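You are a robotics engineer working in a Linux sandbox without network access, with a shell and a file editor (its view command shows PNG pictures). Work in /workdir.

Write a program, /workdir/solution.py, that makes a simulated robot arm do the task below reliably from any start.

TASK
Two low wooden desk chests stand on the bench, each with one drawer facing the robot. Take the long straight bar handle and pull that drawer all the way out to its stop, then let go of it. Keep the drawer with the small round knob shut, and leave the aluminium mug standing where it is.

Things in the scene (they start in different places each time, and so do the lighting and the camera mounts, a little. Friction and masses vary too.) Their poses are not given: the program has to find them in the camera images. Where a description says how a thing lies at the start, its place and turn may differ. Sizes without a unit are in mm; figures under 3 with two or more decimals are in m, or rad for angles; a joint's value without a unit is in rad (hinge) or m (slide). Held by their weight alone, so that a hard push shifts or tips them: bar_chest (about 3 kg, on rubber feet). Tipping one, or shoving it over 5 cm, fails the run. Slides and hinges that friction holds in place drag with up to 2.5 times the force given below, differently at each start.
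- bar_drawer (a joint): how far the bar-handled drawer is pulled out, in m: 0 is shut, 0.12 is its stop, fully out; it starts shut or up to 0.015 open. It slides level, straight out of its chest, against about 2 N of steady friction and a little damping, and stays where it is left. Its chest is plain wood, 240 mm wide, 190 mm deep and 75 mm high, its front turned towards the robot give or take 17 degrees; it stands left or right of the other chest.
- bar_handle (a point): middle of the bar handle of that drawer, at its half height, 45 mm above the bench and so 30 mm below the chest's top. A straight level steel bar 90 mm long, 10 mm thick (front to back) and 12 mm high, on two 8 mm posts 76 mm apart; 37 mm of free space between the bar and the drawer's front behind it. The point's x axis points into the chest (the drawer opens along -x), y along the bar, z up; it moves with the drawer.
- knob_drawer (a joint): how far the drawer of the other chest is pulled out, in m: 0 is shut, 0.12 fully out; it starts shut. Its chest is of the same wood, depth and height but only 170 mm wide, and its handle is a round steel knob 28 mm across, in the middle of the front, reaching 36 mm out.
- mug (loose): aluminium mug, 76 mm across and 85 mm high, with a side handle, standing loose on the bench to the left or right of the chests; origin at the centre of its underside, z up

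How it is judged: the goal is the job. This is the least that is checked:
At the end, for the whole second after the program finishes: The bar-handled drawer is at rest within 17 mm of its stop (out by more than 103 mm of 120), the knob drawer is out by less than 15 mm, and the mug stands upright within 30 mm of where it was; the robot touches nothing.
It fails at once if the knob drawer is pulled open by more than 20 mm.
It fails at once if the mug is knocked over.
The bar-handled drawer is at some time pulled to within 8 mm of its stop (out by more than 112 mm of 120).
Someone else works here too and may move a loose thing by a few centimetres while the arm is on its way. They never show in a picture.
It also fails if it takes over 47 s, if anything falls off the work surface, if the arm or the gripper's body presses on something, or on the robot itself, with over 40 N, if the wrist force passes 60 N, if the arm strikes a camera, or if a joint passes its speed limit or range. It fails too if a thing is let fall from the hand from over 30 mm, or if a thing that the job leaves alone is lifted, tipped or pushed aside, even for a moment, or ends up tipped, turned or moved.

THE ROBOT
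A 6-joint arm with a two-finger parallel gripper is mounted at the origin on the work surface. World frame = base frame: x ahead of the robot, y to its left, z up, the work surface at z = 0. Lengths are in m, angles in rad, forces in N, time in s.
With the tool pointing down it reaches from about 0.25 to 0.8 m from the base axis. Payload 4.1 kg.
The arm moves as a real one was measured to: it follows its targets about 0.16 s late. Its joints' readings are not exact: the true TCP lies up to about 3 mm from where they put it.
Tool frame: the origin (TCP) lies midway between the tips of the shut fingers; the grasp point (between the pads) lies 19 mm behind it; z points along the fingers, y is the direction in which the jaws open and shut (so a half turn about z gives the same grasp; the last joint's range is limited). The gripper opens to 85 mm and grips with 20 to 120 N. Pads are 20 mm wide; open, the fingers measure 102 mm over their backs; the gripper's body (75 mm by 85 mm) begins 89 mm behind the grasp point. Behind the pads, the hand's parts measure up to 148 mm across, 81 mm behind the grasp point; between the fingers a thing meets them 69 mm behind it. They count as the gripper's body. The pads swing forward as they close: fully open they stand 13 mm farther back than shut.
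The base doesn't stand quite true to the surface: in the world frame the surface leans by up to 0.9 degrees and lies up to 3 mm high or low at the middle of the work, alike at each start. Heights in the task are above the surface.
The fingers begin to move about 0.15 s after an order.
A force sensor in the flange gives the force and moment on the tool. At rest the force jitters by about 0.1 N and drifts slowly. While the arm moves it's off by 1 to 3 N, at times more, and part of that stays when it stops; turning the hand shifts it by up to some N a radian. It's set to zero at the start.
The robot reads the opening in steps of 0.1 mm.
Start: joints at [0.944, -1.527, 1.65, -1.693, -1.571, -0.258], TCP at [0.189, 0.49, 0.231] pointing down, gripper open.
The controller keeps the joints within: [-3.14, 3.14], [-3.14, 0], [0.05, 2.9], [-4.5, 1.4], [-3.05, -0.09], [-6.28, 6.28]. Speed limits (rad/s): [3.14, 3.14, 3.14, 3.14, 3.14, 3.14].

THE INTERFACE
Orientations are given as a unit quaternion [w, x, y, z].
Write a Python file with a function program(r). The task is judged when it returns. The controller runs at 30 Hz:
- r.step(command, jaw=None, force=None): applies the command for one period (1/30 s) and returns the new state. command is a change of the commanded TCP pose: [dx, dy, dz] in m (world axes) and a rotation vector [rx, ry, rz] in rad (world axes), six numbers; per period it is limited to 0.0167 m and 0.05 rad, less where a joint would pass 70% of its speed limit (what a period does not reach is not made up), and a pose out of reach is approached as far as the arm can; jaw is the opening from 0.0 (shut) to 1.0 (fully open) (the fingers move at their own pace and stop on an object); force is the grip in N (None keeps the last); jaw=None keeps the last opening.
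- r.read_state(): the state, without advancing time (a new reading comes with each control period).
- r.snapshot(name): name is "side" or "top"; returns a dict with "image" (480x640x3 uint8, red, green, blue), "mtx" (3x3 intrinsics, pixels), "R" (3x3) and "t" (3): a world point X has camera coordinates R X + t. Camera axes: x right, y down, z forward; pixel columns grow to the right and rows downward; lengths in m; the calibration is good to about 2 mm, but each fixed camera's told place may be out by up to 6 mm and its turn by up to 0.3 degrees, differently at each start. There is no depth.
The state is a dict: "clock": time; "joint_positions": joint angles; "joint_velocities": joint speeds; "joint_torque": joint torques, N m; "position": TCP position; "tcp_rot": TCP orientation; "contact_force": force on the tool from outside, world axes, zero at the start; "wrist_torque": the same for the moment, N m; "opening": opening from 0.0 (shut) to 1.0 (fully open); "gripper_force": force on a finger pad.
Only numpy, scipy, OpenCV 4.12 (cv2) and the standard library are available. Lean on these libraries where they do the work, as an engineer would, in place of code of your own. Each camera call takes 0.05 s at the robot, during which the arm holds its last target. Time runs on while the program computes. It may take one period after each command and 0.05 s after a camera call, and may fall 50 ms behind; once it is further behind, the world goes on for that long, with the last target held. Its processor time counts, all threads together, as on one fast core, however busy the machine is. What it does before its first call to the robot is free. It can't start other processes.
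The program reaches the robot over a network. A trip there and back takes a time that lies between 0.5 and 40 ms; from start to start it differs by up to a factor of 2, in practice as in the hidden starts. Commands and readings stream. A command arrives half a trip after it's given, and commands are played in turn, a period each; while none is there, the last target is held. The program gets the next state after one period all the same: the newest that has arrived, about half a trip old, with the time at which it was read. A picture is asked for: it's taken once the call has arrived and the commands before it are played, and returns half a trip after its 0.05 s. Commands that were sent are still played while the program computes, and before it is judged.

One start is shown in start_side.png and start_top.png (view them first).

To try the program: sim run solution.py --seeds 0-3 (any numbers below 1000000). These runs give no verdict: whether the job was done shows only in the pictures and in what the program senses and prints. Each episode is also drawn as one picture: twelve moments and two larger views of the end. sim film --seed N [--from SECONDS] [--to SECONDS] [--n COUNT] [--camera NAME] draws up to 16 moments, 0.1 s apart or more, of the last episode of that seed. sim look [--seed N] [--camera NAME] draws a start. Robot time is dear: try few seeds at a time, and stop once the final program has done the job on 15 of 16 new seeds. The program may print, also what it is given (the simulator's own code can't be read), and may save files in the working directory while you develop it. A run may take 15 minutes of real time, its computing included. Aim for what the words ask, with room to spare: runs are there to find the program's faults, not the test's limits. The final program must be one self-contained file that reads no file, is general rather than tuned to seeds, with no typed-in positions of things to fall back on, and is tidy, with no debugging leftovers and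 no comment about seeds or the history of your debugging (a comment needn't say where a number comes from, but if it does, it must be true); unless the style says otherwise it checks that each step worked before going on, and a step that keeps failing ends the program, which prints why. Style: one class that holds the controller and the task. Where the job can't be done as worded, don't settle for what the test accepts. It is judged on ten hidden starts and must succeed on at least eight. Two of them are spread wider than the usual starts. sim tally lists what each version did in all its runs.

View /workdir/start_side.png

View /workdir/start_top.png

```bash
cd /workdir; ls -la; sim --help; sim run --help; sim look --help; sim film --help; nproc; python3 -V
```

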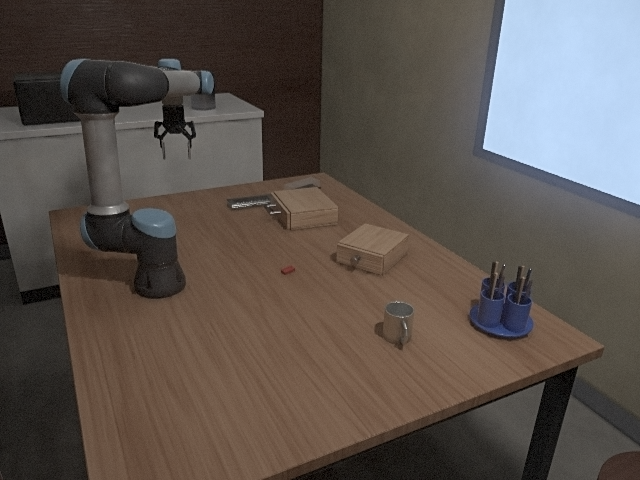

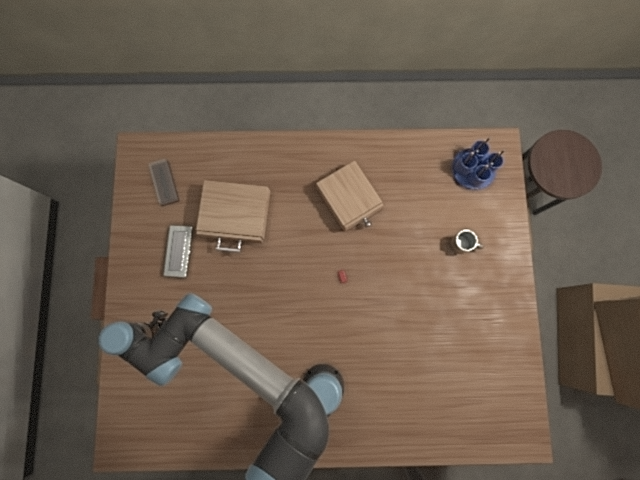

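```text
total 820
drwxr-xr-x  3 agent agent   4096 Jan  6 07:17 .
drwxr-xr-x 23 root  root    4096 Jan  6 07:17 ..
drwxr-xr-x  2 agent agent   4096 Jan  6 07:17 pics
-rw-r--r--  1 agent agent 418855 Jan  1  1970 start_side.png
-rw-r--r--  1 agent agent 403424 Jan  1  1970 start_top.png
usage: sim [-h] {run,look,film,tally} ...

positional arguments:
  {run,look,film,tally}

options:
  -h, --help            show this help message and exit
usage: sim run [-h] [--seeds SEEDS] [--film] program

positional arguments:
  program

options:
  -h, --help     show this help message and exit
  --seeds SEEDS
  --film
usage: sim look [-h] [--seed SEED] [--camera CAMERA]

options:
  -h, --help       show this help message and exit
  --seed SEED
  --camera CAMERA
usage: sim film [-h] [--seed SEED] [--from START] [--to STOP] [--n N]
                [--camera CAMERA]

options:
  -h, --help       show this help message and exit
  --seed SEED
  --from START
  --to STOP
  --n N
  --camera CAMERA
4
Python 3.13.15
```

```bash
cd /workdir; for s in 0 1 2; do sim look --seed $s; done; sim look --seed 3 --camera top; ls -la pics; sim tally
```

```text
picture: /workdir/pics/look_1.png
picture: /workdir/pics/look_2.png
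picture: /workdir/pics/look_3.png
picture: /workdir/pics/look_4.png
total 1616
drwxr-xr-x 2 agent agent   4096 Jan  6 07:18 .
drwxr-xr-x 3 agent agent   4096 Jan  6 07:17 ..
-rw-r--r-- 1 agent agent 404563 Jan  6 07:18 look_1.png
-rw-r--r-- 1 agent agent 418989 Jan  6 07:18 look_2.png
-rw-r--r-- 1 agent agent 413458 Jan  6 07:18 look_3.png
-rw-r--r-- 1 agent agent 403025 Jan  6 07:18 look_4.png
no runs yet
```

```bash
cd /workdir; mkdir -p data; cat > grab.py <<'E'
import numpy as np, os, pickle, time
def program(r):
    s=r.read_state()
    d={'state':s,'top':[r.snapshot('top') for _ in range(2)],'side':[r.snapshot('side') for _ in range(2)]}
    k=int(abs(d['top'][0]['t'].sum())*1e9)%1000000
    print(k)
    pickle.dump(d,open(f'/workdir/data/g{k}.pkl','wb'))
E
time sim run grab.py --seeds 0-11; ls data
```

```text
seed 0: ran (1.59 s)
  peaks (forces smoothed over 0.04 s; joint_speed as a share of its limit): {'wrist_N': 0.03, 'joint_speed': 0.0}
  printed:
    613908
seed 1: ran (1.57 s)
  peaks (forces smoothed over 0.04 s; joint_speed as a share of its limit): {'wrist_N': 0.03, 'joint_speed': 0.0}
  printed:
    854462
seed 2: ran (1.56 s)
  peaks (forces smoothed over 0.04 s; joint_speed as a share of its limit): {'wrist_N': 0.03, 'joint_speed': 0.0}
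  printed:
    581012
seed 3: ran (1.57 s)
  peaks (forces smoothed over 0.04 s; joint_speed as a share of its limit): {'wrist_N': 0.03, 'joint_speed': 0.0}
  printed:
    351499
seed 4: ran (1.57 s)
  peaks (forces smoothed over 0.04 s; joint_speed as a share of its limit): {'wrist_N': 0.03, 'joint_speed': 0.0}
  printed:
    315190
seed 5: ran (1.59 s)
  peaks (forces smoothed over 0.04 s; joint_speed as a share of its limit): {'wrist_N': 0.03, 'joint_speed': 0.0}
  printed:
    224414
seed 6: ran (1.57 s)
  peaks (forces smoothed over 0.04 s; joint_speed as a share of its limit): {'wrist_N': 0.03, 'joint_speed': 0.0}
  printed:
    934618
seed 7: ran (1.55 s)
  peaks (forces smoothed over 0.04 s; joint_speed as a share of its limit): {'wrist_N': 0.03, 'joint_speed': 0.0}
  printed:
    48446
seed 8: ran (1.56 s)
  peaks (forces smoothed over 0.04 s; joint_speed as a share of its limit): {'wrist_N': 0.03, 'joint_speed': 0.0}
  printed:
    319546
seed 9: ran (1.56 s)
  peaks (forces smoothed over 0.04 s; joint_speed as a share of its limit): {'wrist_N': 0.03, 'joint_speed': 0.0}
  printed:
    151416
seed 10: ran (1.56 s)
  peaks (forces smoothed over 0.04 s; joint_speed as a share of its limit): {'wrist_N': 0.03, 'joint_speed': 0.0}
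  printed:
    68202
seed 11: ran (1.57 s)
  peaks (forces smoothed over 0.04 s; joint_speed as a share of its limit): {'wrist_N': 0.03, 'joint_speed': 0.0}
  printed:
    694119
12 run
g151416.pkl
g224414.pkl
g315190.pkl
g319546.pkl
g351499.pkl
g48446.pkl
g581012.pkl
g613908.pkl
g68202.pkl
g694119.pkl
g854462.pkl
g934618.pkl

real	0m10.767s
user	0m0.022s
sys	0m0.007s
```

```bash
cd /workdir; i=0; for k in 613908 854462 581012 351499 315190 224414 934618 48446 319546 151416 68202 694119; do mv data/g$k.pkl data/s$i.pkl; i=$((i+1)); done
cat > v.py <<'E'
import pickle,numpy as np,cv2
np.set_printoptions(precision=3,suppress=True)
T=[];S=[]
for i in range(12):
    d=pickle.load(open(f'data/s{i}.pkl','rb'))
    if i==0: print(d['state'])
    for c in('top','side'):
        s=d[c][0]
        if i<4: print(c,s['mtx'].ravel(),-s['R'].T@s['t'],s['R'][2], np.std(s['image'].astype(float)-d[c][1]['image']))
    T.append(d['top'][0]['image'][...,::-1]);S.append(d['side'][0]['image'][...,::-1])
for n,L in(('T',T),('S',S)):
    cv2.imwrite(f'pics/{n}.png',np.vstack([np.hstack(L[i*3:i*3+3]) for i in range(4)]))
E
python3 v.py
```

View /workdir/pics/T.png

View /workdir/pics/S.png

```text
{'clock': 0.0, 'joint_positions': array([ 0.944, -1.527,  1.65 , -1.693, -1.571, -0.258]), 'joint_velocities': array([ 0.001, -0.001, -0.001, -0.001, -0.001,  0.   ]), 'joint_torque': array([  0.418, -25.303, -22.91 ,  -2.534,   0.006,   0.014]), 'position': array([0.189, 0.49 , 0.231]), 'tcp_rot': array([ 0.   ,  0.825,  0.565, -0.   ]), 'contact_force': array([0., 0., 0.]), 'wrist_torque': array([-0.   , -0.001,  0.   ]), 'gripper_force': 0.0, 'opening': 1.0001170960187353}
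top [446.742   0.    323.334   0.    446.742 236.559   0.      0.      1.   ] [ 0.217 -0.021  1.638] [ 0.197  0.005 -0.98 ] 3.331904185408204
side [540.448   0.    319.46    0.    540.448 241.308   0.      0.      1.   ] [-0.261 -1.491  0.8  ] [ 0.434  0.806 -0.403] 2.680572841242881
top [446.742   0.    323.334   0.    446.742 236.559   0.      0.      1.   ] [ 0.199 -0.011  1.659] [ 0.203  0.009 -0.979] 3.258030016636006
side [540.448   0.    319.46    0.    540.448 241.308   0.      0.      1.   ] [-0.262 -1.477  0.815] [ 0.433  0.802 -0.412] 4.122764276771044
top [446.742   0.    323.334   0.    446.742 236.559   0.      0.      1.   ] [0.21  0.006 1.665] [ 0.201 -0.01  -0.98 ] 3.414766758874915
side [540.448   0.    319.46    0.    540.448 241.308   0.      0.      1.   ] [-0.266 -1.473  0.836] [ 0.441  0.793 -0.42 ] 2.678444313764378
top [446.742   0.    323.334   0.    446.742 236.559   0.      0.      1.   ] [ 0.223 -0.01   1.666] [ 0.179  0.013 -0.984] 3.4730088332561815
side [540.448   0.    319.46    0.    540.448 241.308   0.      0.      1.   ] [-0.282 -1.467  0.801] [ 0.444  0.799 -0.404] 2.676736117950856
```

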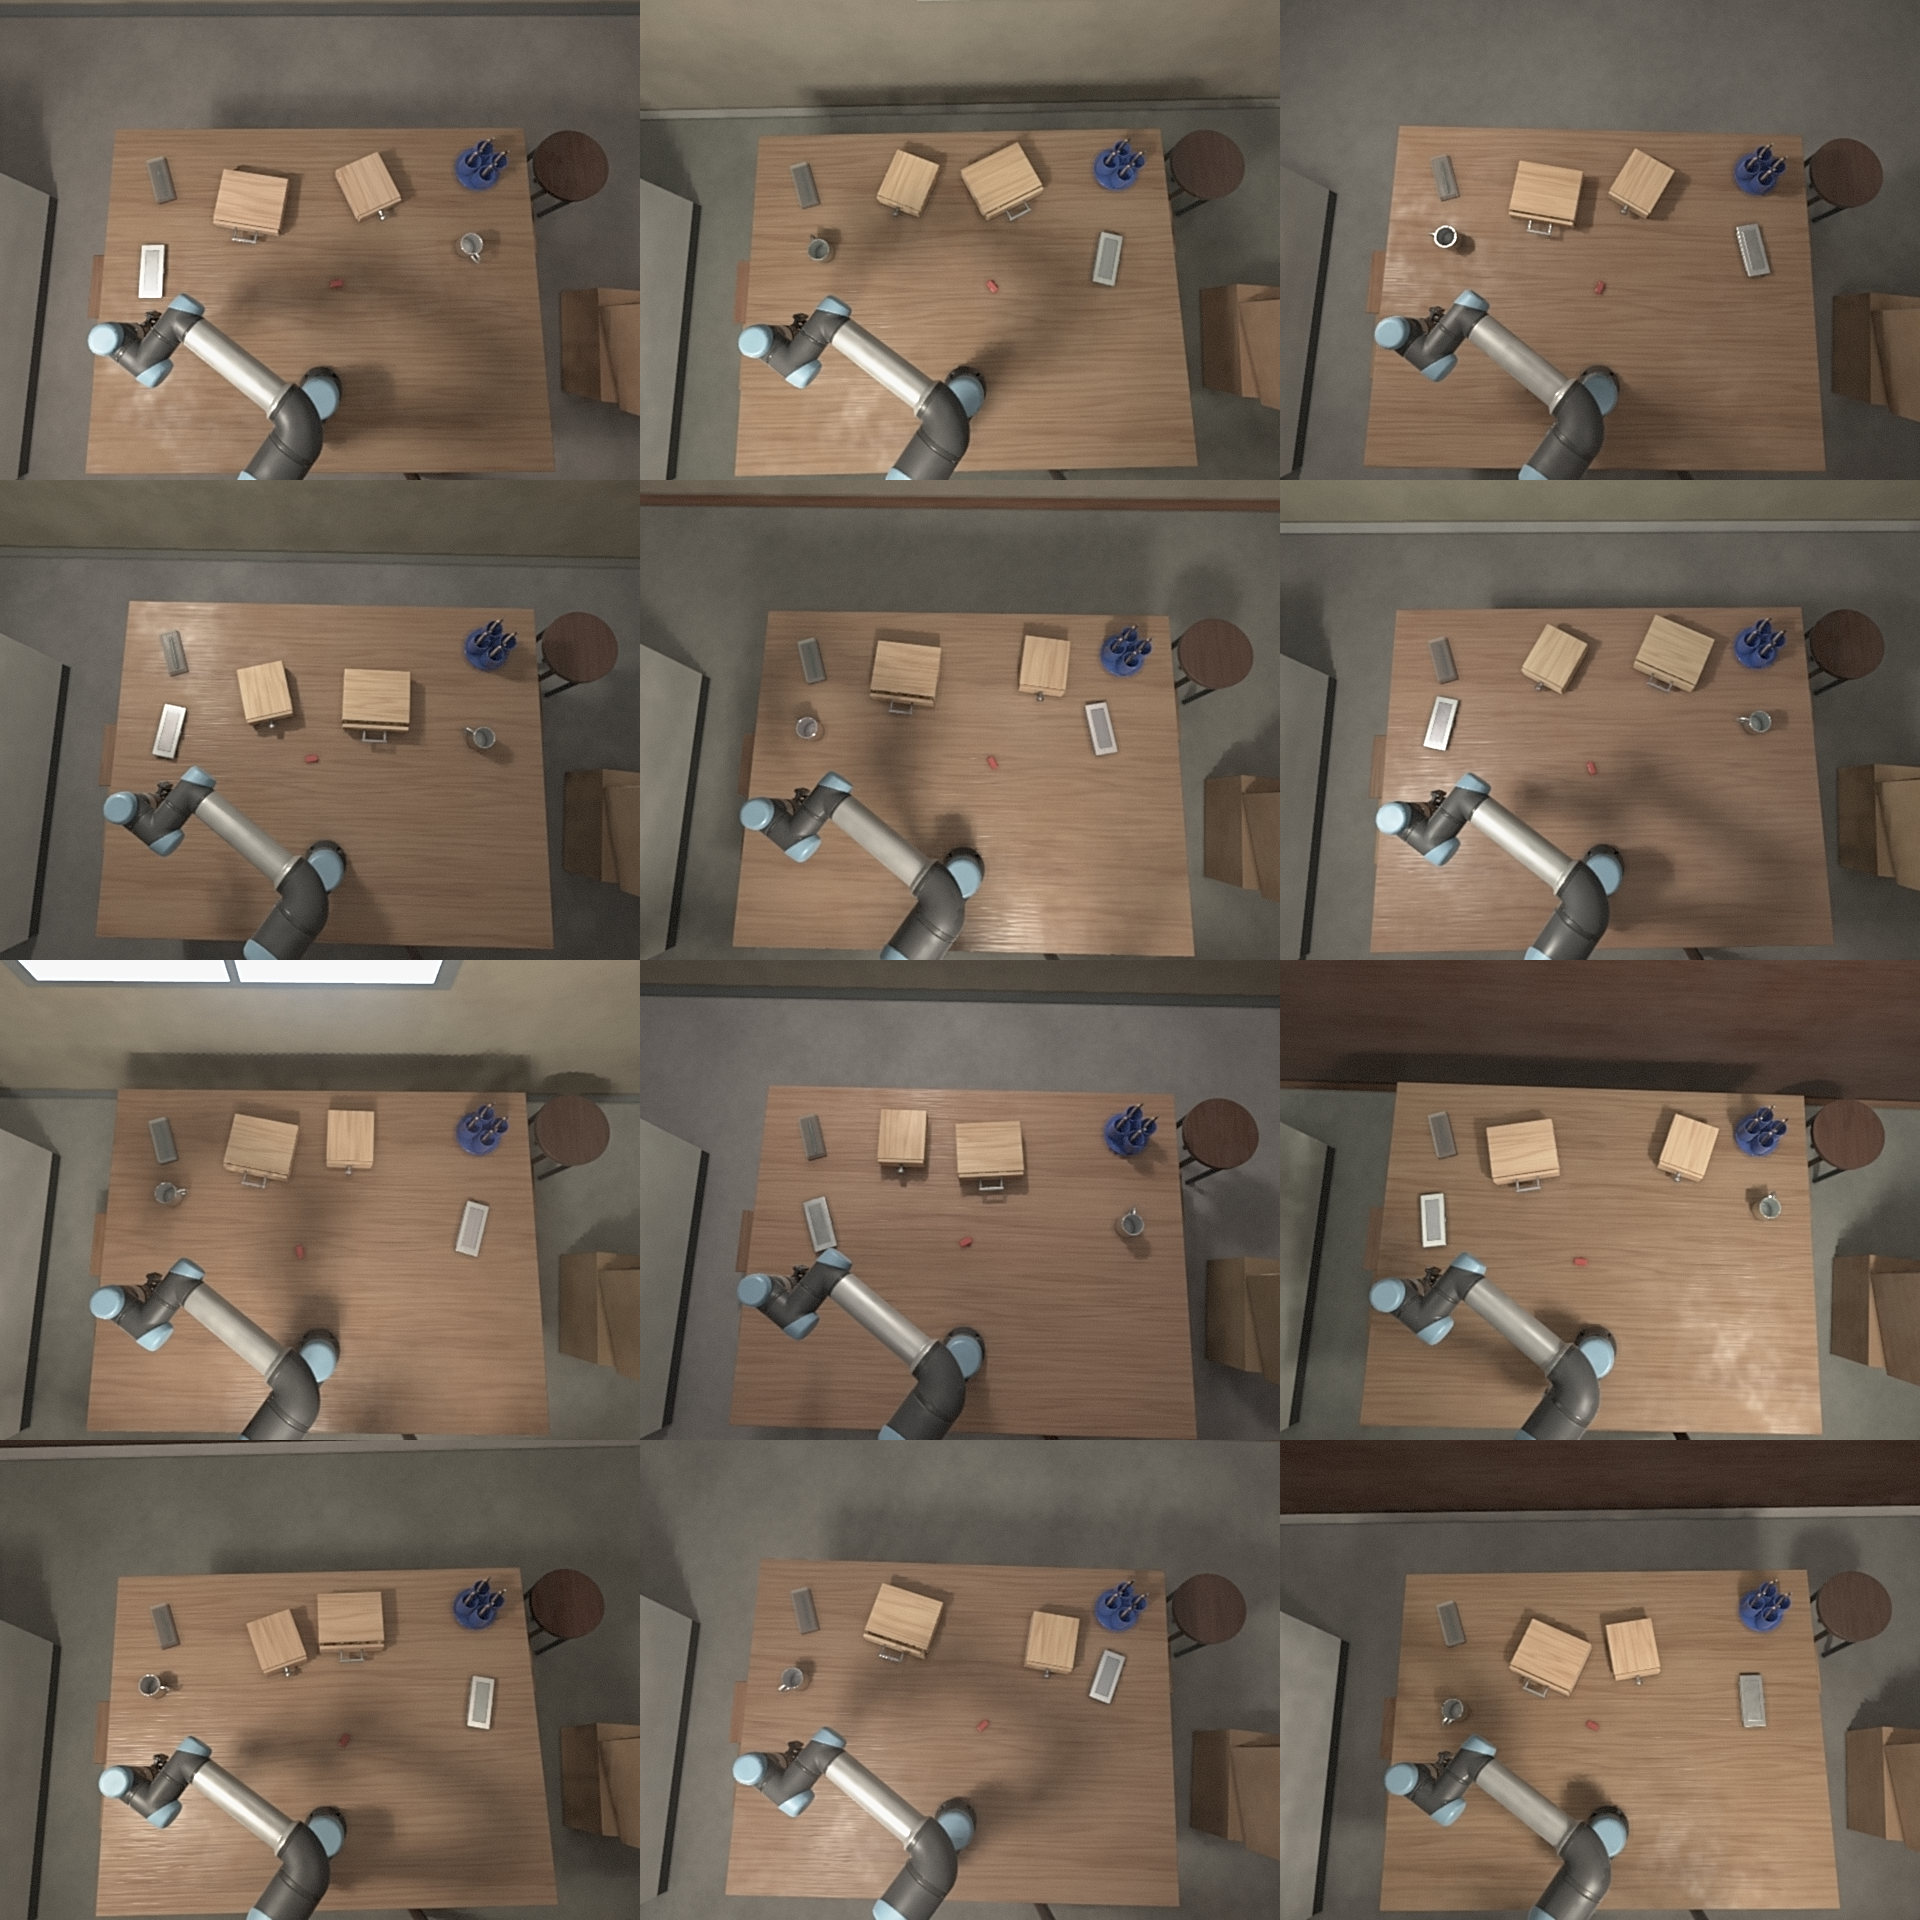

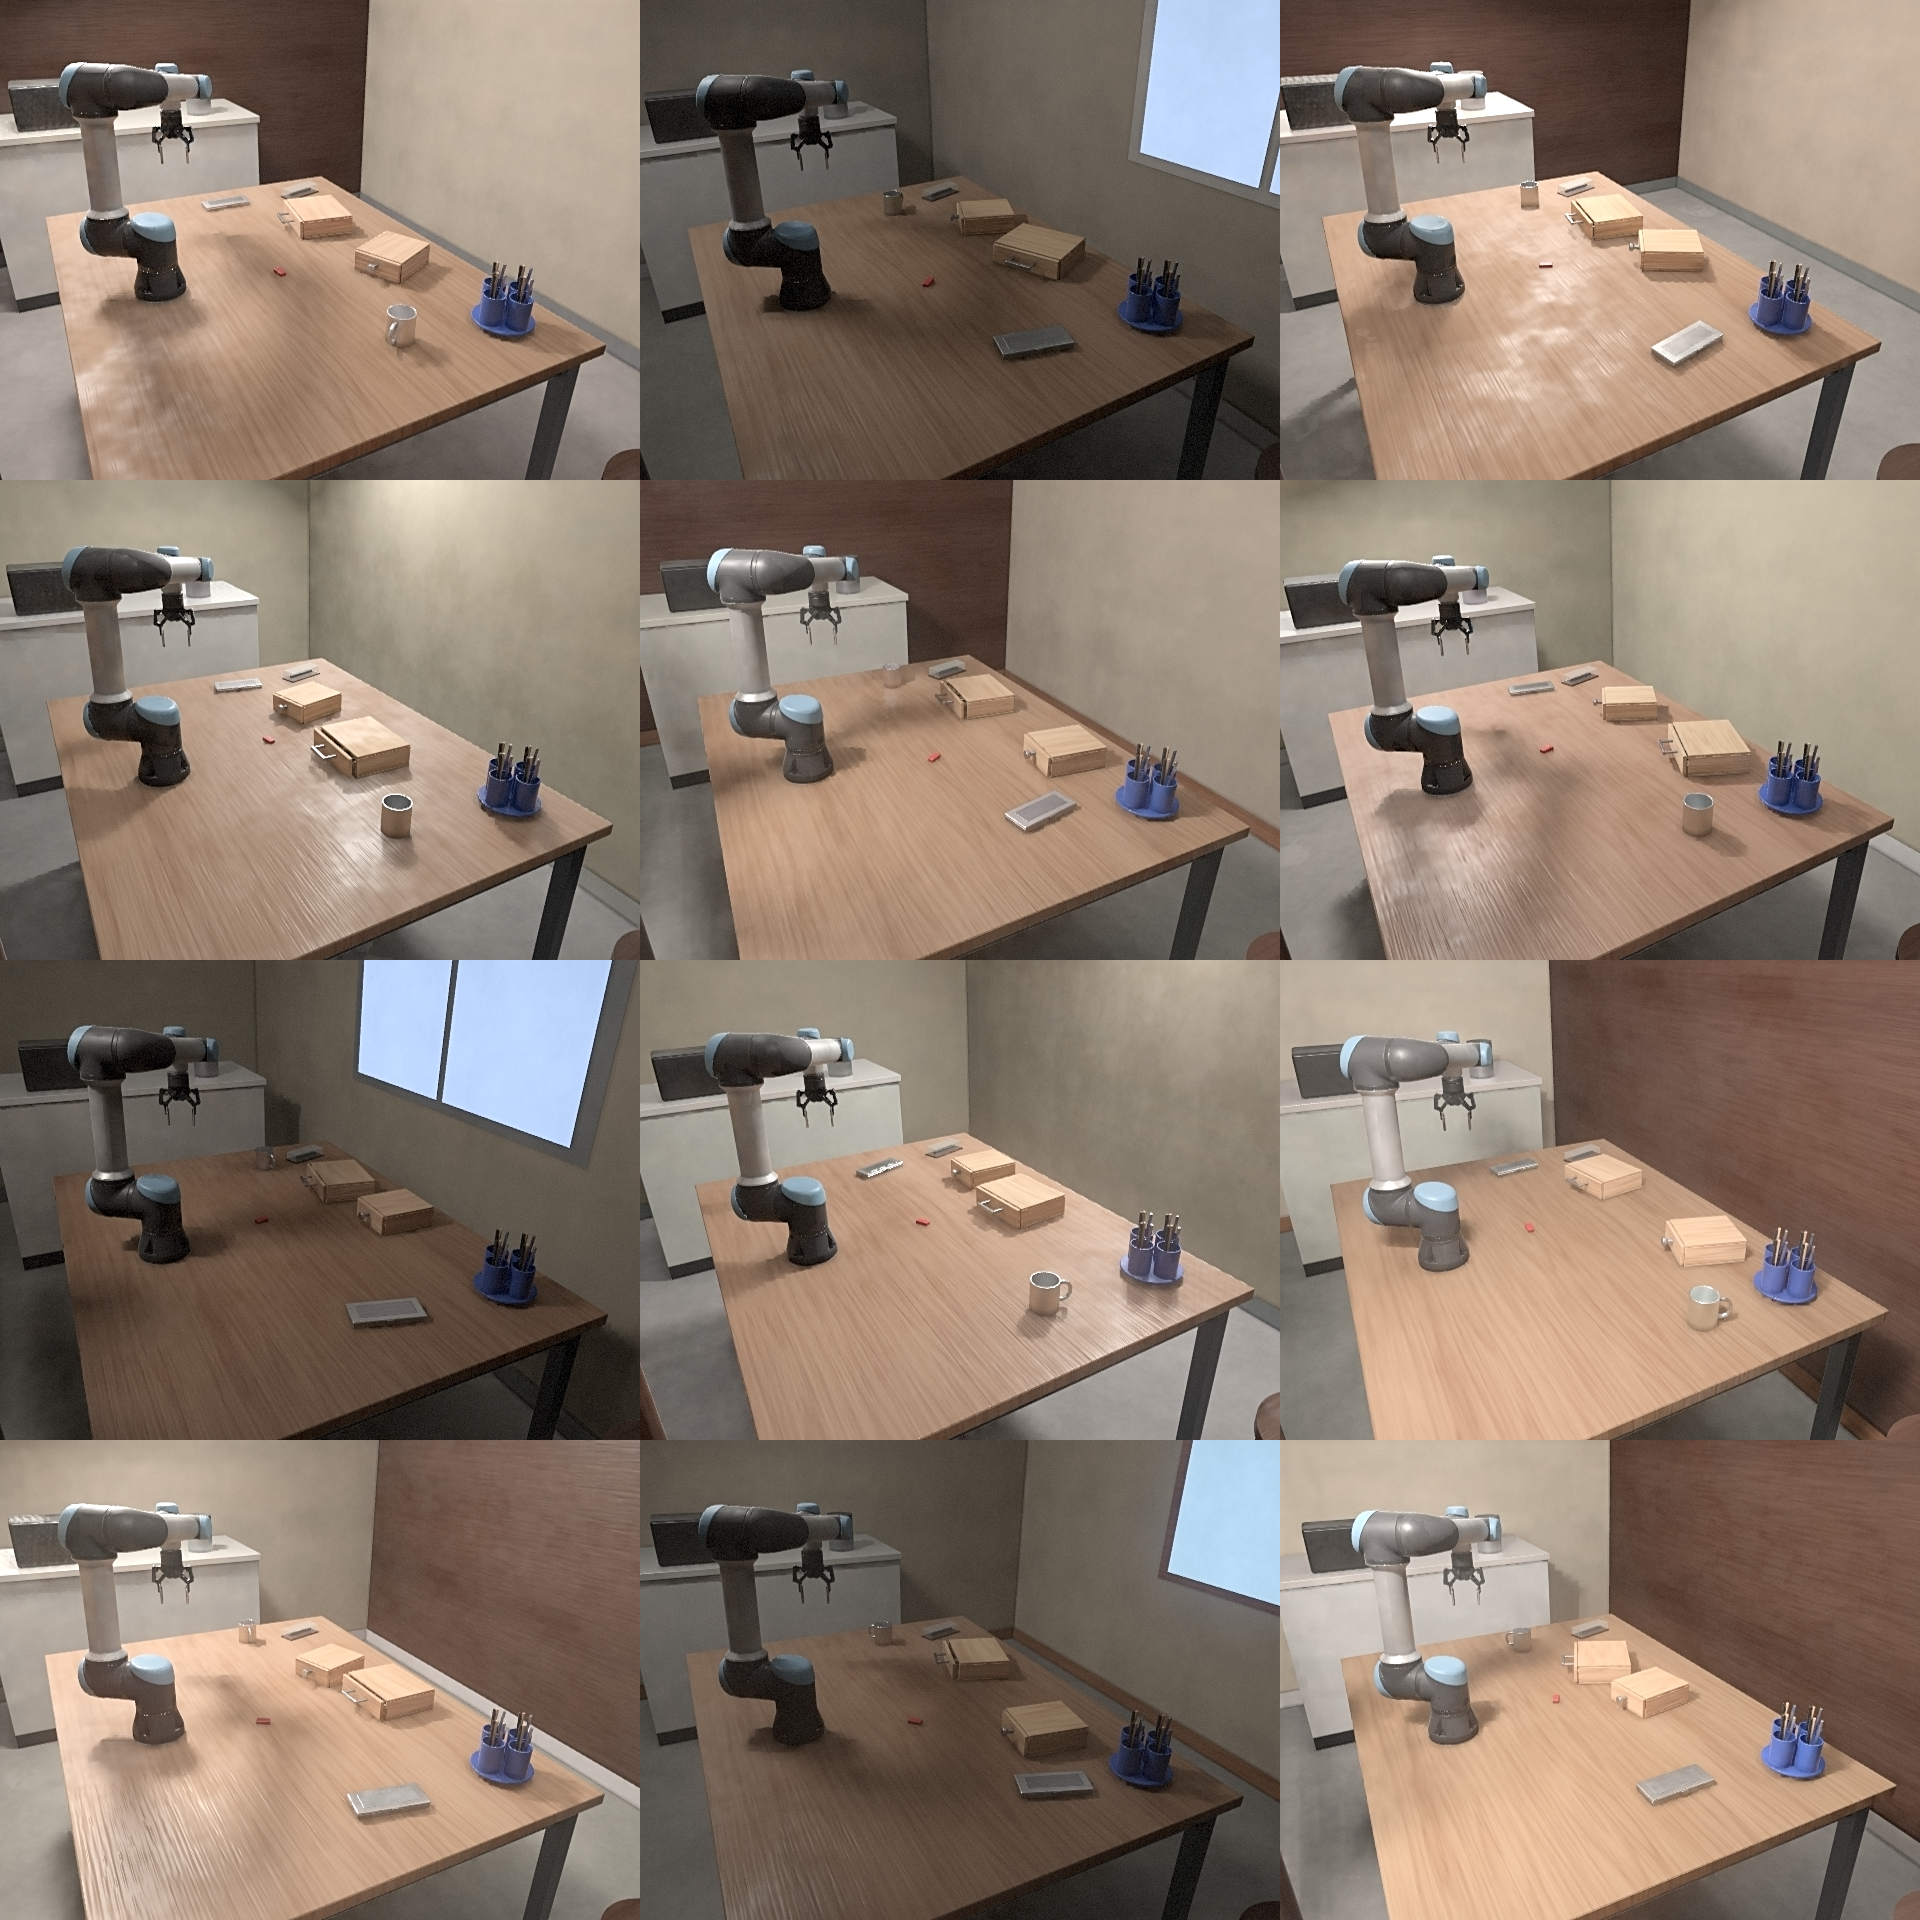

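```bash
cd /workdir; cat > v2.py <<'E'
import pickle,numpy as np,cv2
def rect(s,img,z,x0,x1,y0,y1,res):
    H=s['mtx']@np.column_stack([s['R'][:,0],s['R'][:,1],s['R'][:,2]*z+s['t']])
    A=np.array([[0,-res,x1],[-res,0,y1],[0,0,1]])
    return cv2.warpPerspective(img,H@A,(int((y1-y0)/res),int((x1-x0)/res)),flags=cv2.INTER_CUBIC|cv2.WARP_INVERSE_MAP)
T=[];U=[]
for i in range(12):
    d=pickle.load(open(f'data/s{i}.pkl','rb'))
    im=np.mean([s['image'] for s in d['top']],0).astype(np.uint8)
    r=rect(d['top'][0],im,.075,.45,.95,-.5,.5,.0015)
    T.append(r[...,::-1])
    f=r.astype(float)+1
    U.append(np.clip(np.dstack([(f[...,1]/f[...,0]-.65)*900,(f[...,2]/f[...,1]-.65)*700,f[...,1]]),0,255).astype(np.uint8))
cv2.imwrite(f'pics/T.png',np.vstack([np.hstack(T[i*3:i*3+3]) for i in range(4)]))
cv2.imwrite(f'pics/U.png',np.vstack([np.hstack(U[i*3:i*3+3]) for i in range(4)]))
E
python3 v2.py
```

View /workdir/pics/T.png

View /workdir/pics/U.png

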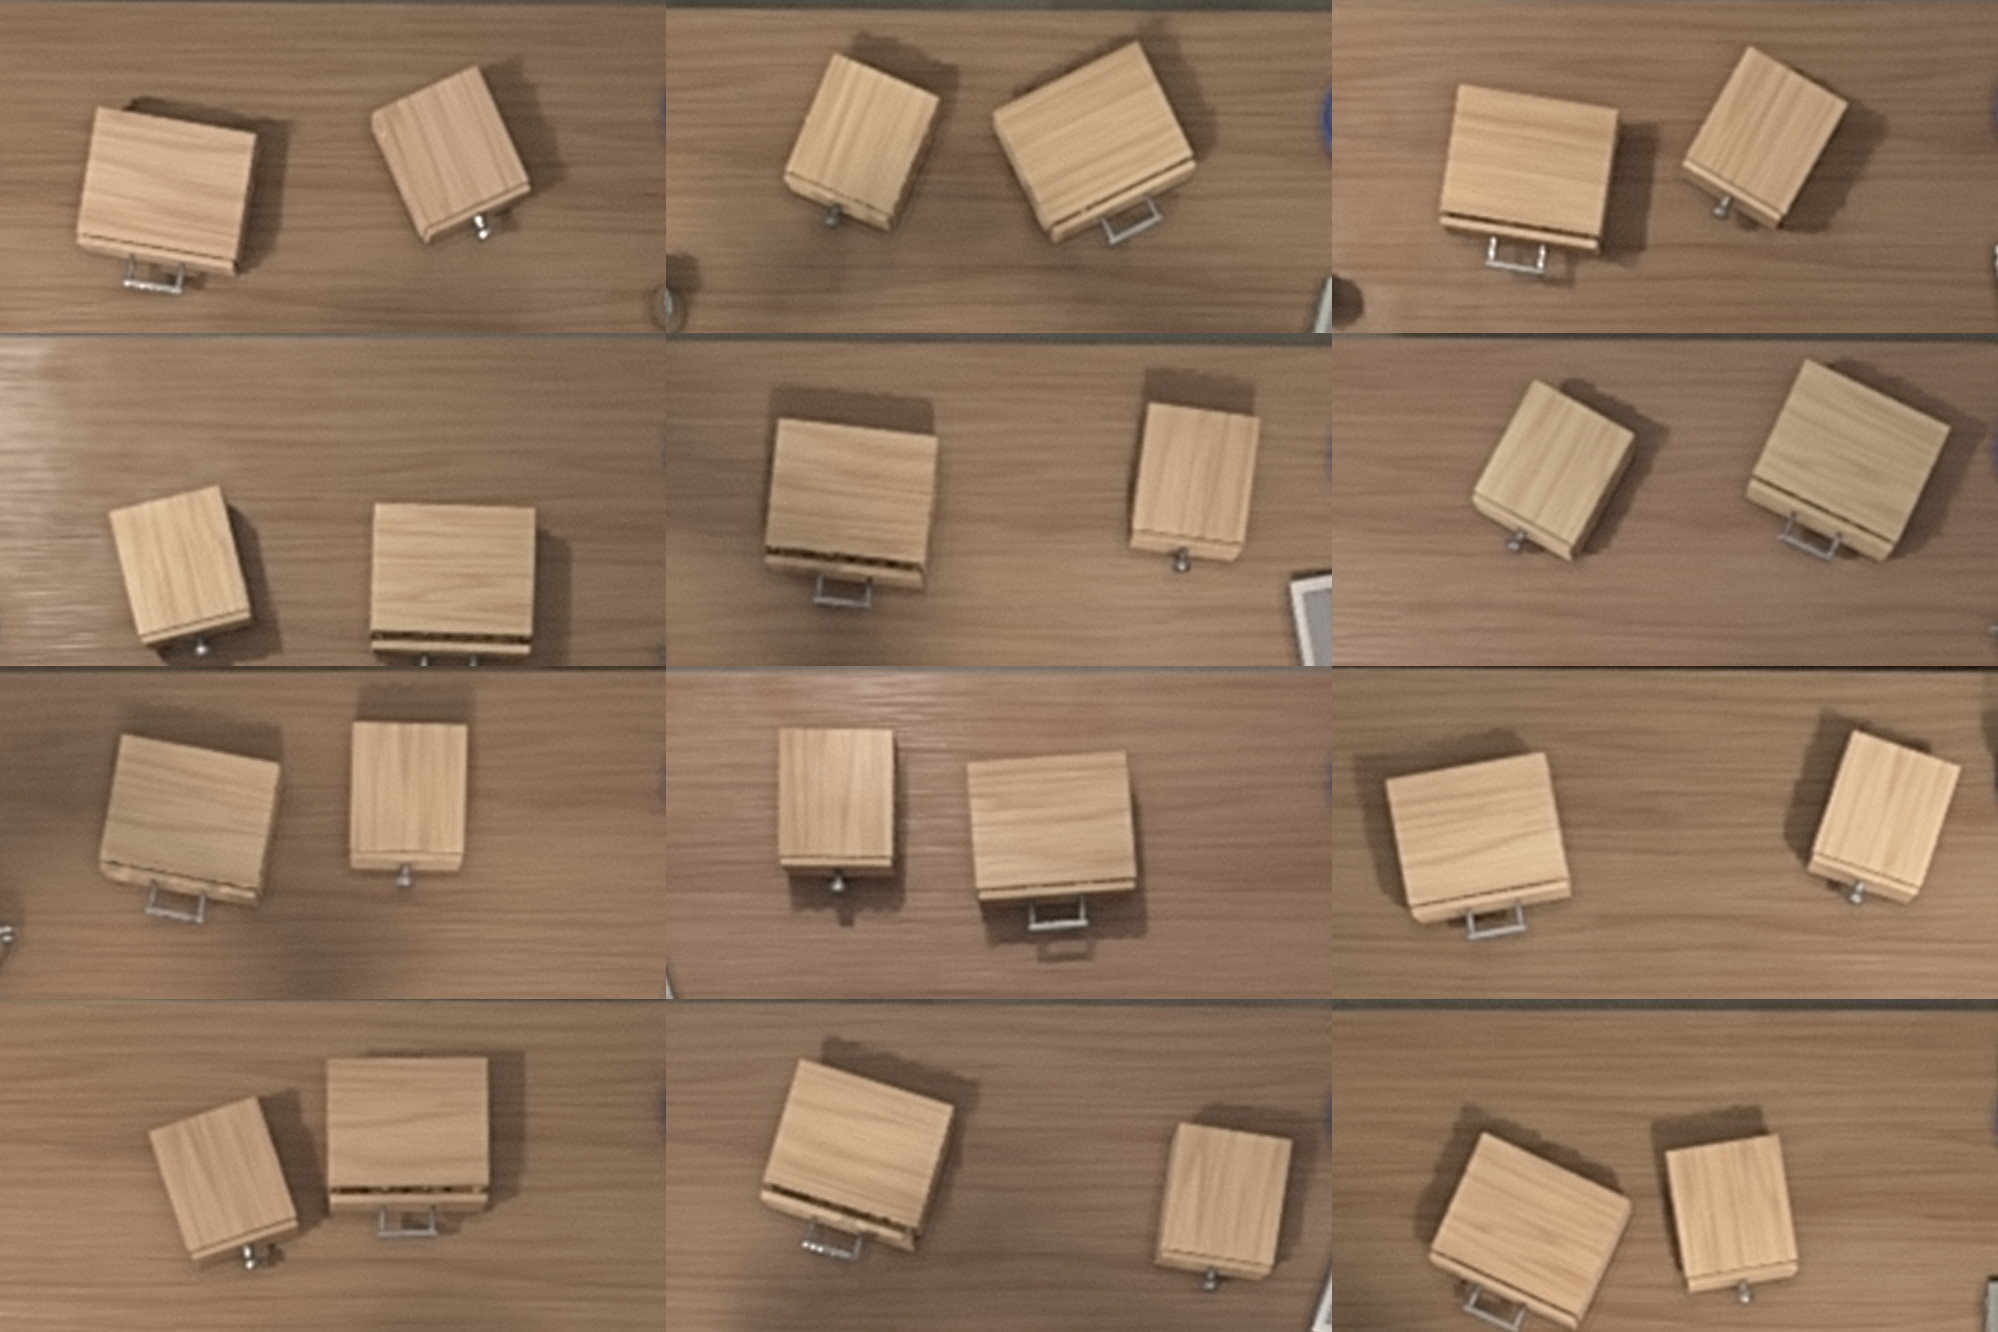

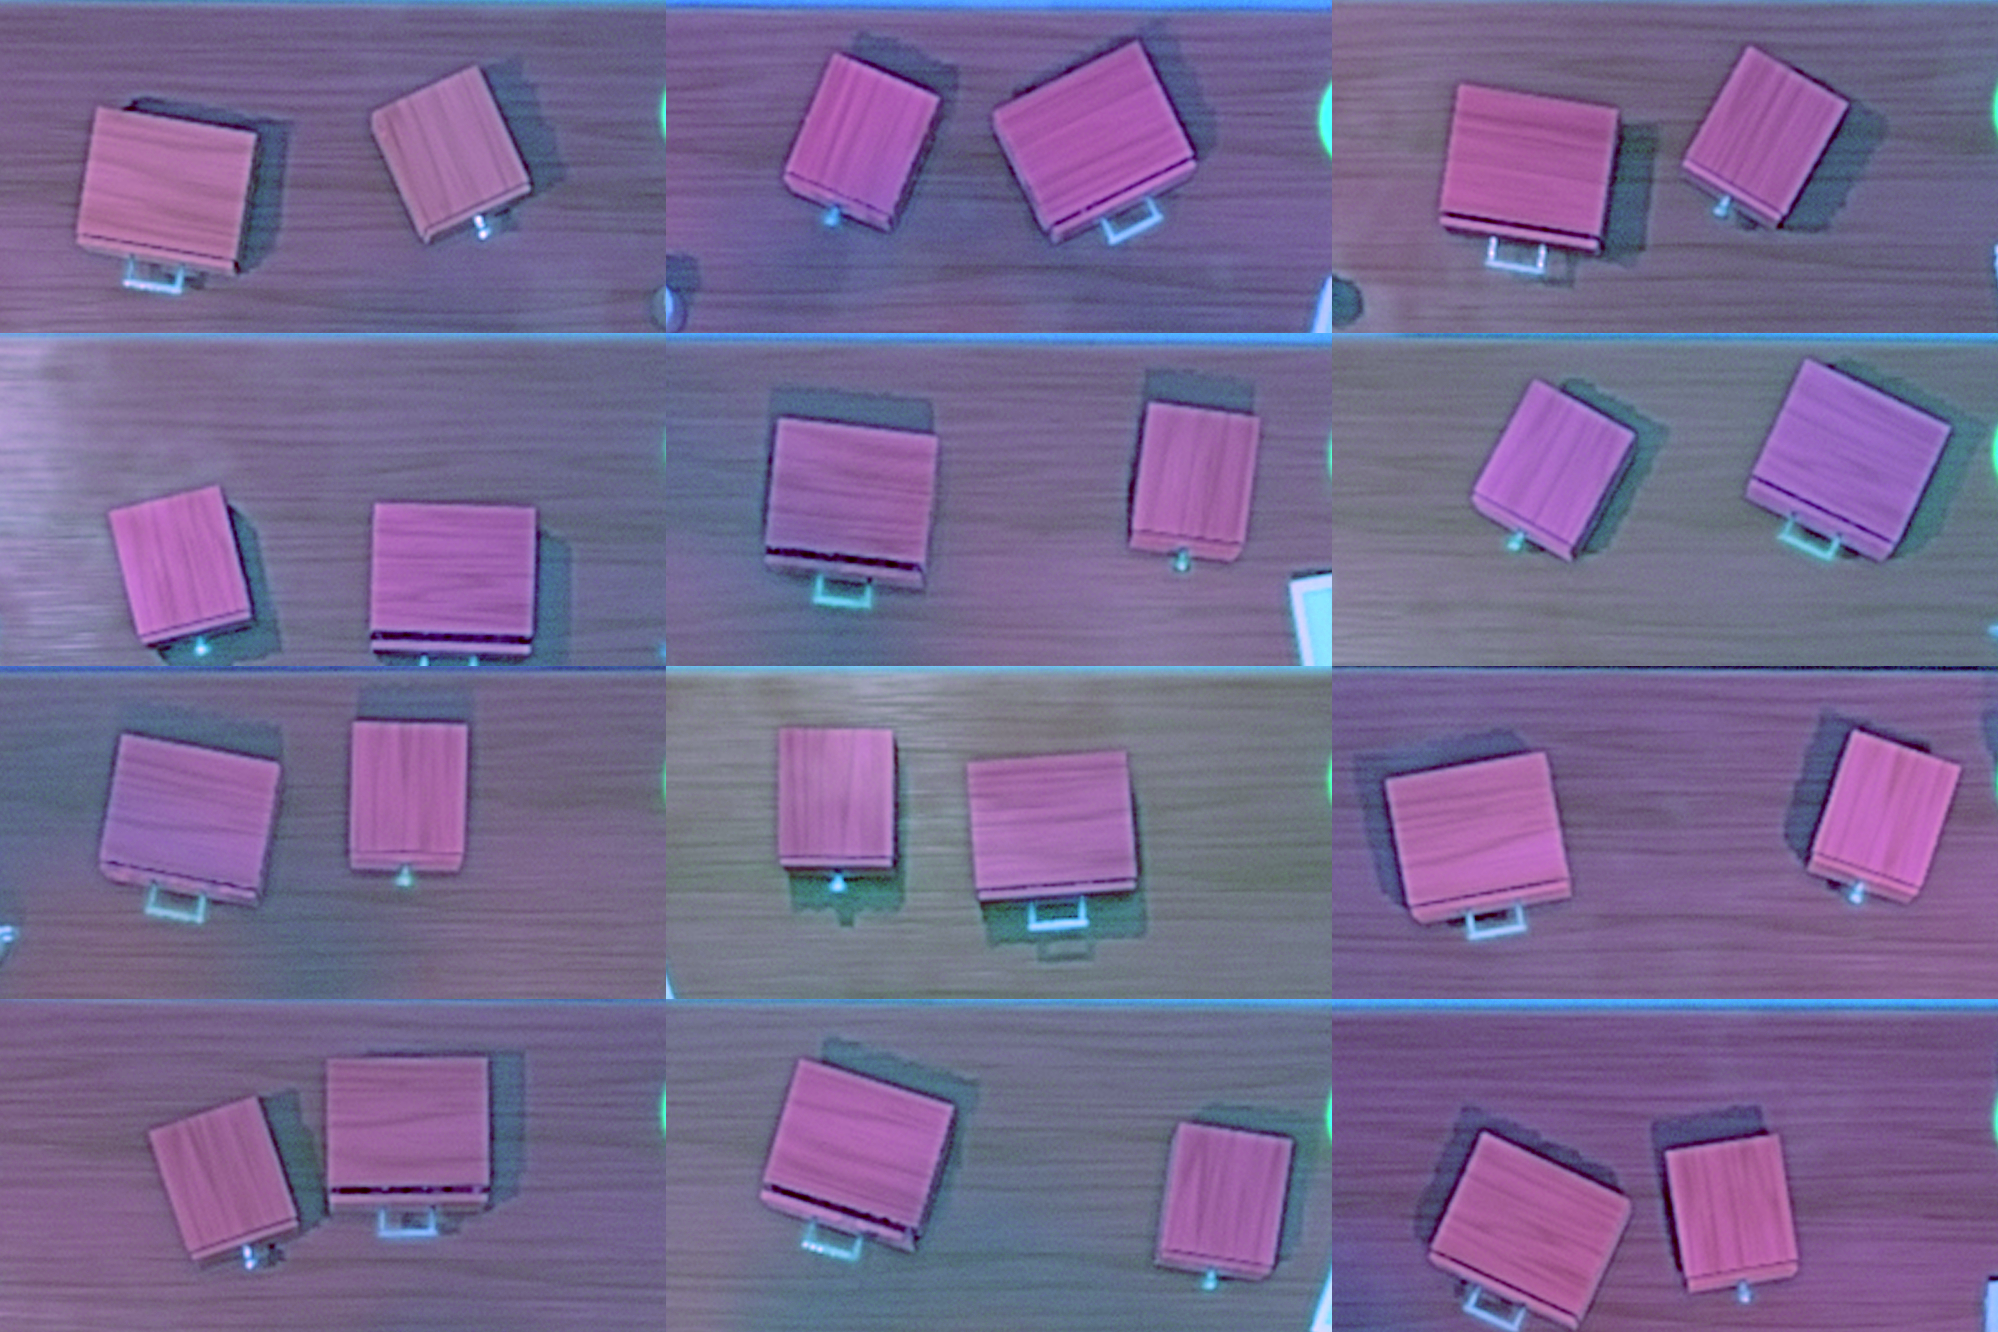

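```bash
cd /workdir; cat > vis.py <<'E'
import numpy as np, cv2
W,D,H=.24,.19,.075
def axes(yaw):
    c,s=np.cos(yaw),np.sin(yaw)
    return np.array([c,s,0.]),np.array([-s,c,0.])
def rectify(view,layer,origin,yaw,z,us,vs):
    a,b=axes(yaw); step=us[1]-us[0]
    corner=np.array([origin[0],origin[1],z])+us[0]*a+vs[0]*b
    R=view['R']
    h=view['mtx']@np.column_stack([R@b*step,R@a*step,R@corner+view['t']])
    return cv2.warpPerspective(view[layer],h,(len(vs),len(us)),flags=cv2.INTER_LINEAR|cv2.WARP_INVERSE_MAP,borderMode=cv2.BORDER_REPLICATE)
def mk(shots):
    v=dict(shots[0]); rgb=np.mean([s['image'] for s in shots],0).astype(np.float32)
    l=np.log(rgb+8); v['light']=np.log(rgb.mean(2)+8); v['grey']=l[...,2]-l[...,0]; v['rgb']=rgb
    return v
def at(m,du,dv,step):
    M=np.float32([[1,0,dv/step],[0,1,du/step]])
    return cv2.warpAffine(m,M,m.shape[::-1],flags=cv2.INTER_LINEAR|cv2.WARP_INVERSE_MAP)
def box(m,du,dv,step):
    return cv2.blur(m,(int(dv/step/2)*2+1,int(du/step/2)*2+1))
def outline(view,o,yaw,us,vs):
    st=us[1]-us[0]
    l=rectify(view,'light',o,yaw,H,us,vs)
    def edge(du,dv):
        g=at(l,-du,-dv,st)-at(l,du,dv,st)
        return g
    gu=box(edge(.003,0),0,.02,st); gv=box(edge(0,.003),.02,0,st)
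    f=lambda g: np.tanh(np.maximum(g,-.5*g)/.3)
    back=at(box(f(gu),0,W,st),D/2,0,st)
    left=at(box(f(gv),D,0,st),0,W/2,st)
    right=at(box(f(-gv),D,0,st),0,-W/2,st)
    return np.cbrt(back*left*right)
def bar(view,o,yaw,us,vs):
    st=us[1]-us[0]
    g=box(rectify(view,'grey',o,yaw,.048,us,vs),.006,0,st)
    ridge=g-np.maximum(at(g,.013,0,st),at(g,-.013,0,st))
    r=box(np.tanh(ridge/.2),0,.03,st)
    return np.maximum(np.minimum(np.minimum(at(r,0,.02,st),at(r,0,-.02,st)),r),0)
def find(view):
    st=.004
    us=np.arange(-.6,.6,st); vs=np.arange(-.7,.7,st); o=np.array([.55,0,0])
    res=[]
    for yaw in np.radians(np.arange(-54,55,3)):
        b=bar(view,o,yaw,us,vs)
        b=at(cv2.dilate(b,np.ones((9,5),np.uint8)),-.155,0,st)
        e=outline(view,o,yaw,us,vs)
        s=e*b
        i,j=np.unravel_index(s.argmax(),s.shape); a,c=axes(yaw)
        res.append((s[i,j],o+us[i]*a+vs[j]*c,yaw,e[i,j],b[i,j]))
    res.sort(key=lambda r:-r[0])
    second=max([r[0] for r in res if np.linalg.norm(r[1]-res[0][1])>.05]+[0])
    return res[0],second
def refine(view,o,yaw0):
    st=.001; us=np.arange(-.13,.13,st); vs=np.arange(-.15,.15,st)
    res=[]
    for yaw in yaw0+np.radians(np.arange(-3,3.1,.25)):
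        s=outline(view,o,yaw,us,vs)
        i,j=np.unravel_index(s.argmax(),s.shape); a,c=axes(yaw)
        res.append((s[i,j],o+us[i]*a+vs[j]*c,yaw))
    return max(res,key=lambda r:r[0])
if __name__=='__main__':
    import pickle,time
    np.set_printoptions(precision=4,suppress=True)
    T=[]
    for i in range(13):
        d=pickle.load(open(f'data/s{i%12}.pkl','rb'))
        if i==12: d['top']=[dict(d['top'][0],image=cv2.imread('start_top.png')[...,::-1])]
        v=mk(d['top']); t=time.process_time()
        r,sec=find(v); t1=time.process_time(); s,o,yaw=refine(v,r[1],r[2]); t2=time.process_time()
        us=np.arange(-.32,-.1,.0005); vs=np.arange(-.06,.06,.0005)
        b=bar(v,o,yaw,us,vs)[:,120]
        print(i,np.round([r[0],r[3],r[4],sec,s],2),o,round(np.degrees(yaw),2),round(np.degrees(yaw-np.arctan2(o[1],o[0]))),'bar',us[b.argmax()].round(4),b.max().round(2),round(t1-t,2),round(t2-t1,2))
        us=np.arange(-.2,.12,.0008); vs=np.arange(-.15,.15,.0008)
        im=rectify(v,'rgb',o,yaw,H,us,vs).astype(np.uint8)[...,::-1].copy()
        cv2.rectangle(im,(int(.03/.0008),int(.105/.0008)),(int(.27/.0008),int(.295/.0008)),(0,255,0),1)
        T.append(im)
    T+=[T[0]*0]*2
    cv2.imwrite('pics/T.png',np.vstack([np.hstack(T[i*5:i*5+5]) for i in range(3)]))
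    d=pickle.load(open(f'data/s7.pkl','rb'))
    cv2.imwrite('pics/U.png',cv2.resize(d['side'][0]['image'][90:180,130:220,::-1],None,fx=8,fy=8,interpolation=cv2.INTER_CUBIC))
E
python3 vis.py
```

View /workdir/pics/T.png

View /workdir/pics/U.png

```text
0 [0.64 0.85 0.75 0.08 0.89] [0.6769 0.2513 0.    ] -9.5 -30 bar -0.152 0.75 0.67 0.14
1 [0.5  0.68 0.73 0.12 0.72] [ 0.7514 -0.1398  0.    ] 26.25 37 bar -0.1525 0.73 0.75 0.16
2 [0.48 0.75 0.64 0.08 0.8 ] [0.7121 0.2052 0.    ] -9.0 -25 bar -0.158 0.64 0.72 0.14
3 [0.55 0.76 0.73 0.08 0.85] [ 0.5977 -0.1787  0.    ] -1.75 15 bar -0.1645 0.71 0.67 0.16
4 [0.54 0.75 0.72 0.12 0.83] [0.7151 0.2219 0.    ] -6.5 -24 bar -0.162 0.7 0.78 0.16
5 [0.57 0.85 0.67 0.13 0.9 ] [ 0.7751 -0.2786  0.    ] -25.0 -5 bar -0.152 0.67 0.67 0.09
6 [0.48 0.72 0.67 0.08 0.83] [0.7331 0.216  0.    ] -10.5 -27 bar -0.1505 0.64 0.53 0.09
7 [0.5  0.61 0.82 0.06 0.75] [ 0.751  -0.0751  0.    ] 4.75 10 bar -0.1825 0.81 0.53 0.09
8 [0.61 0.82 0.74 0.2  0.89] [0.7087 0.2833 0.    ] 10.5 -11 bar -0.153 0.72 0.56 0.1
9 [0.48 0.74 0.65 0.08 0.82] [ 0.767 -0.111  0.   ] 0.5 9 bar -0.1605 0.59 0.63 0.09
10 [0.59 0.8  0.74 0.1  0.87] [0.7356 0.212  0.    ] -16.75 -33 bar -0.1625 0.71 0.57 0.1
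11 [0.43 0.58 0.74 0.09 0.57] [0.6135 0.2016 0.    ] -24.0 -42 bar -0.152 0.66 0.6 0.09
12 [0.42 0.57 0.74 0.17 0.59] [0.6711 0.311  0.    ] -4.25 -29 bar -0.178 0.39 0.59 0.09
```

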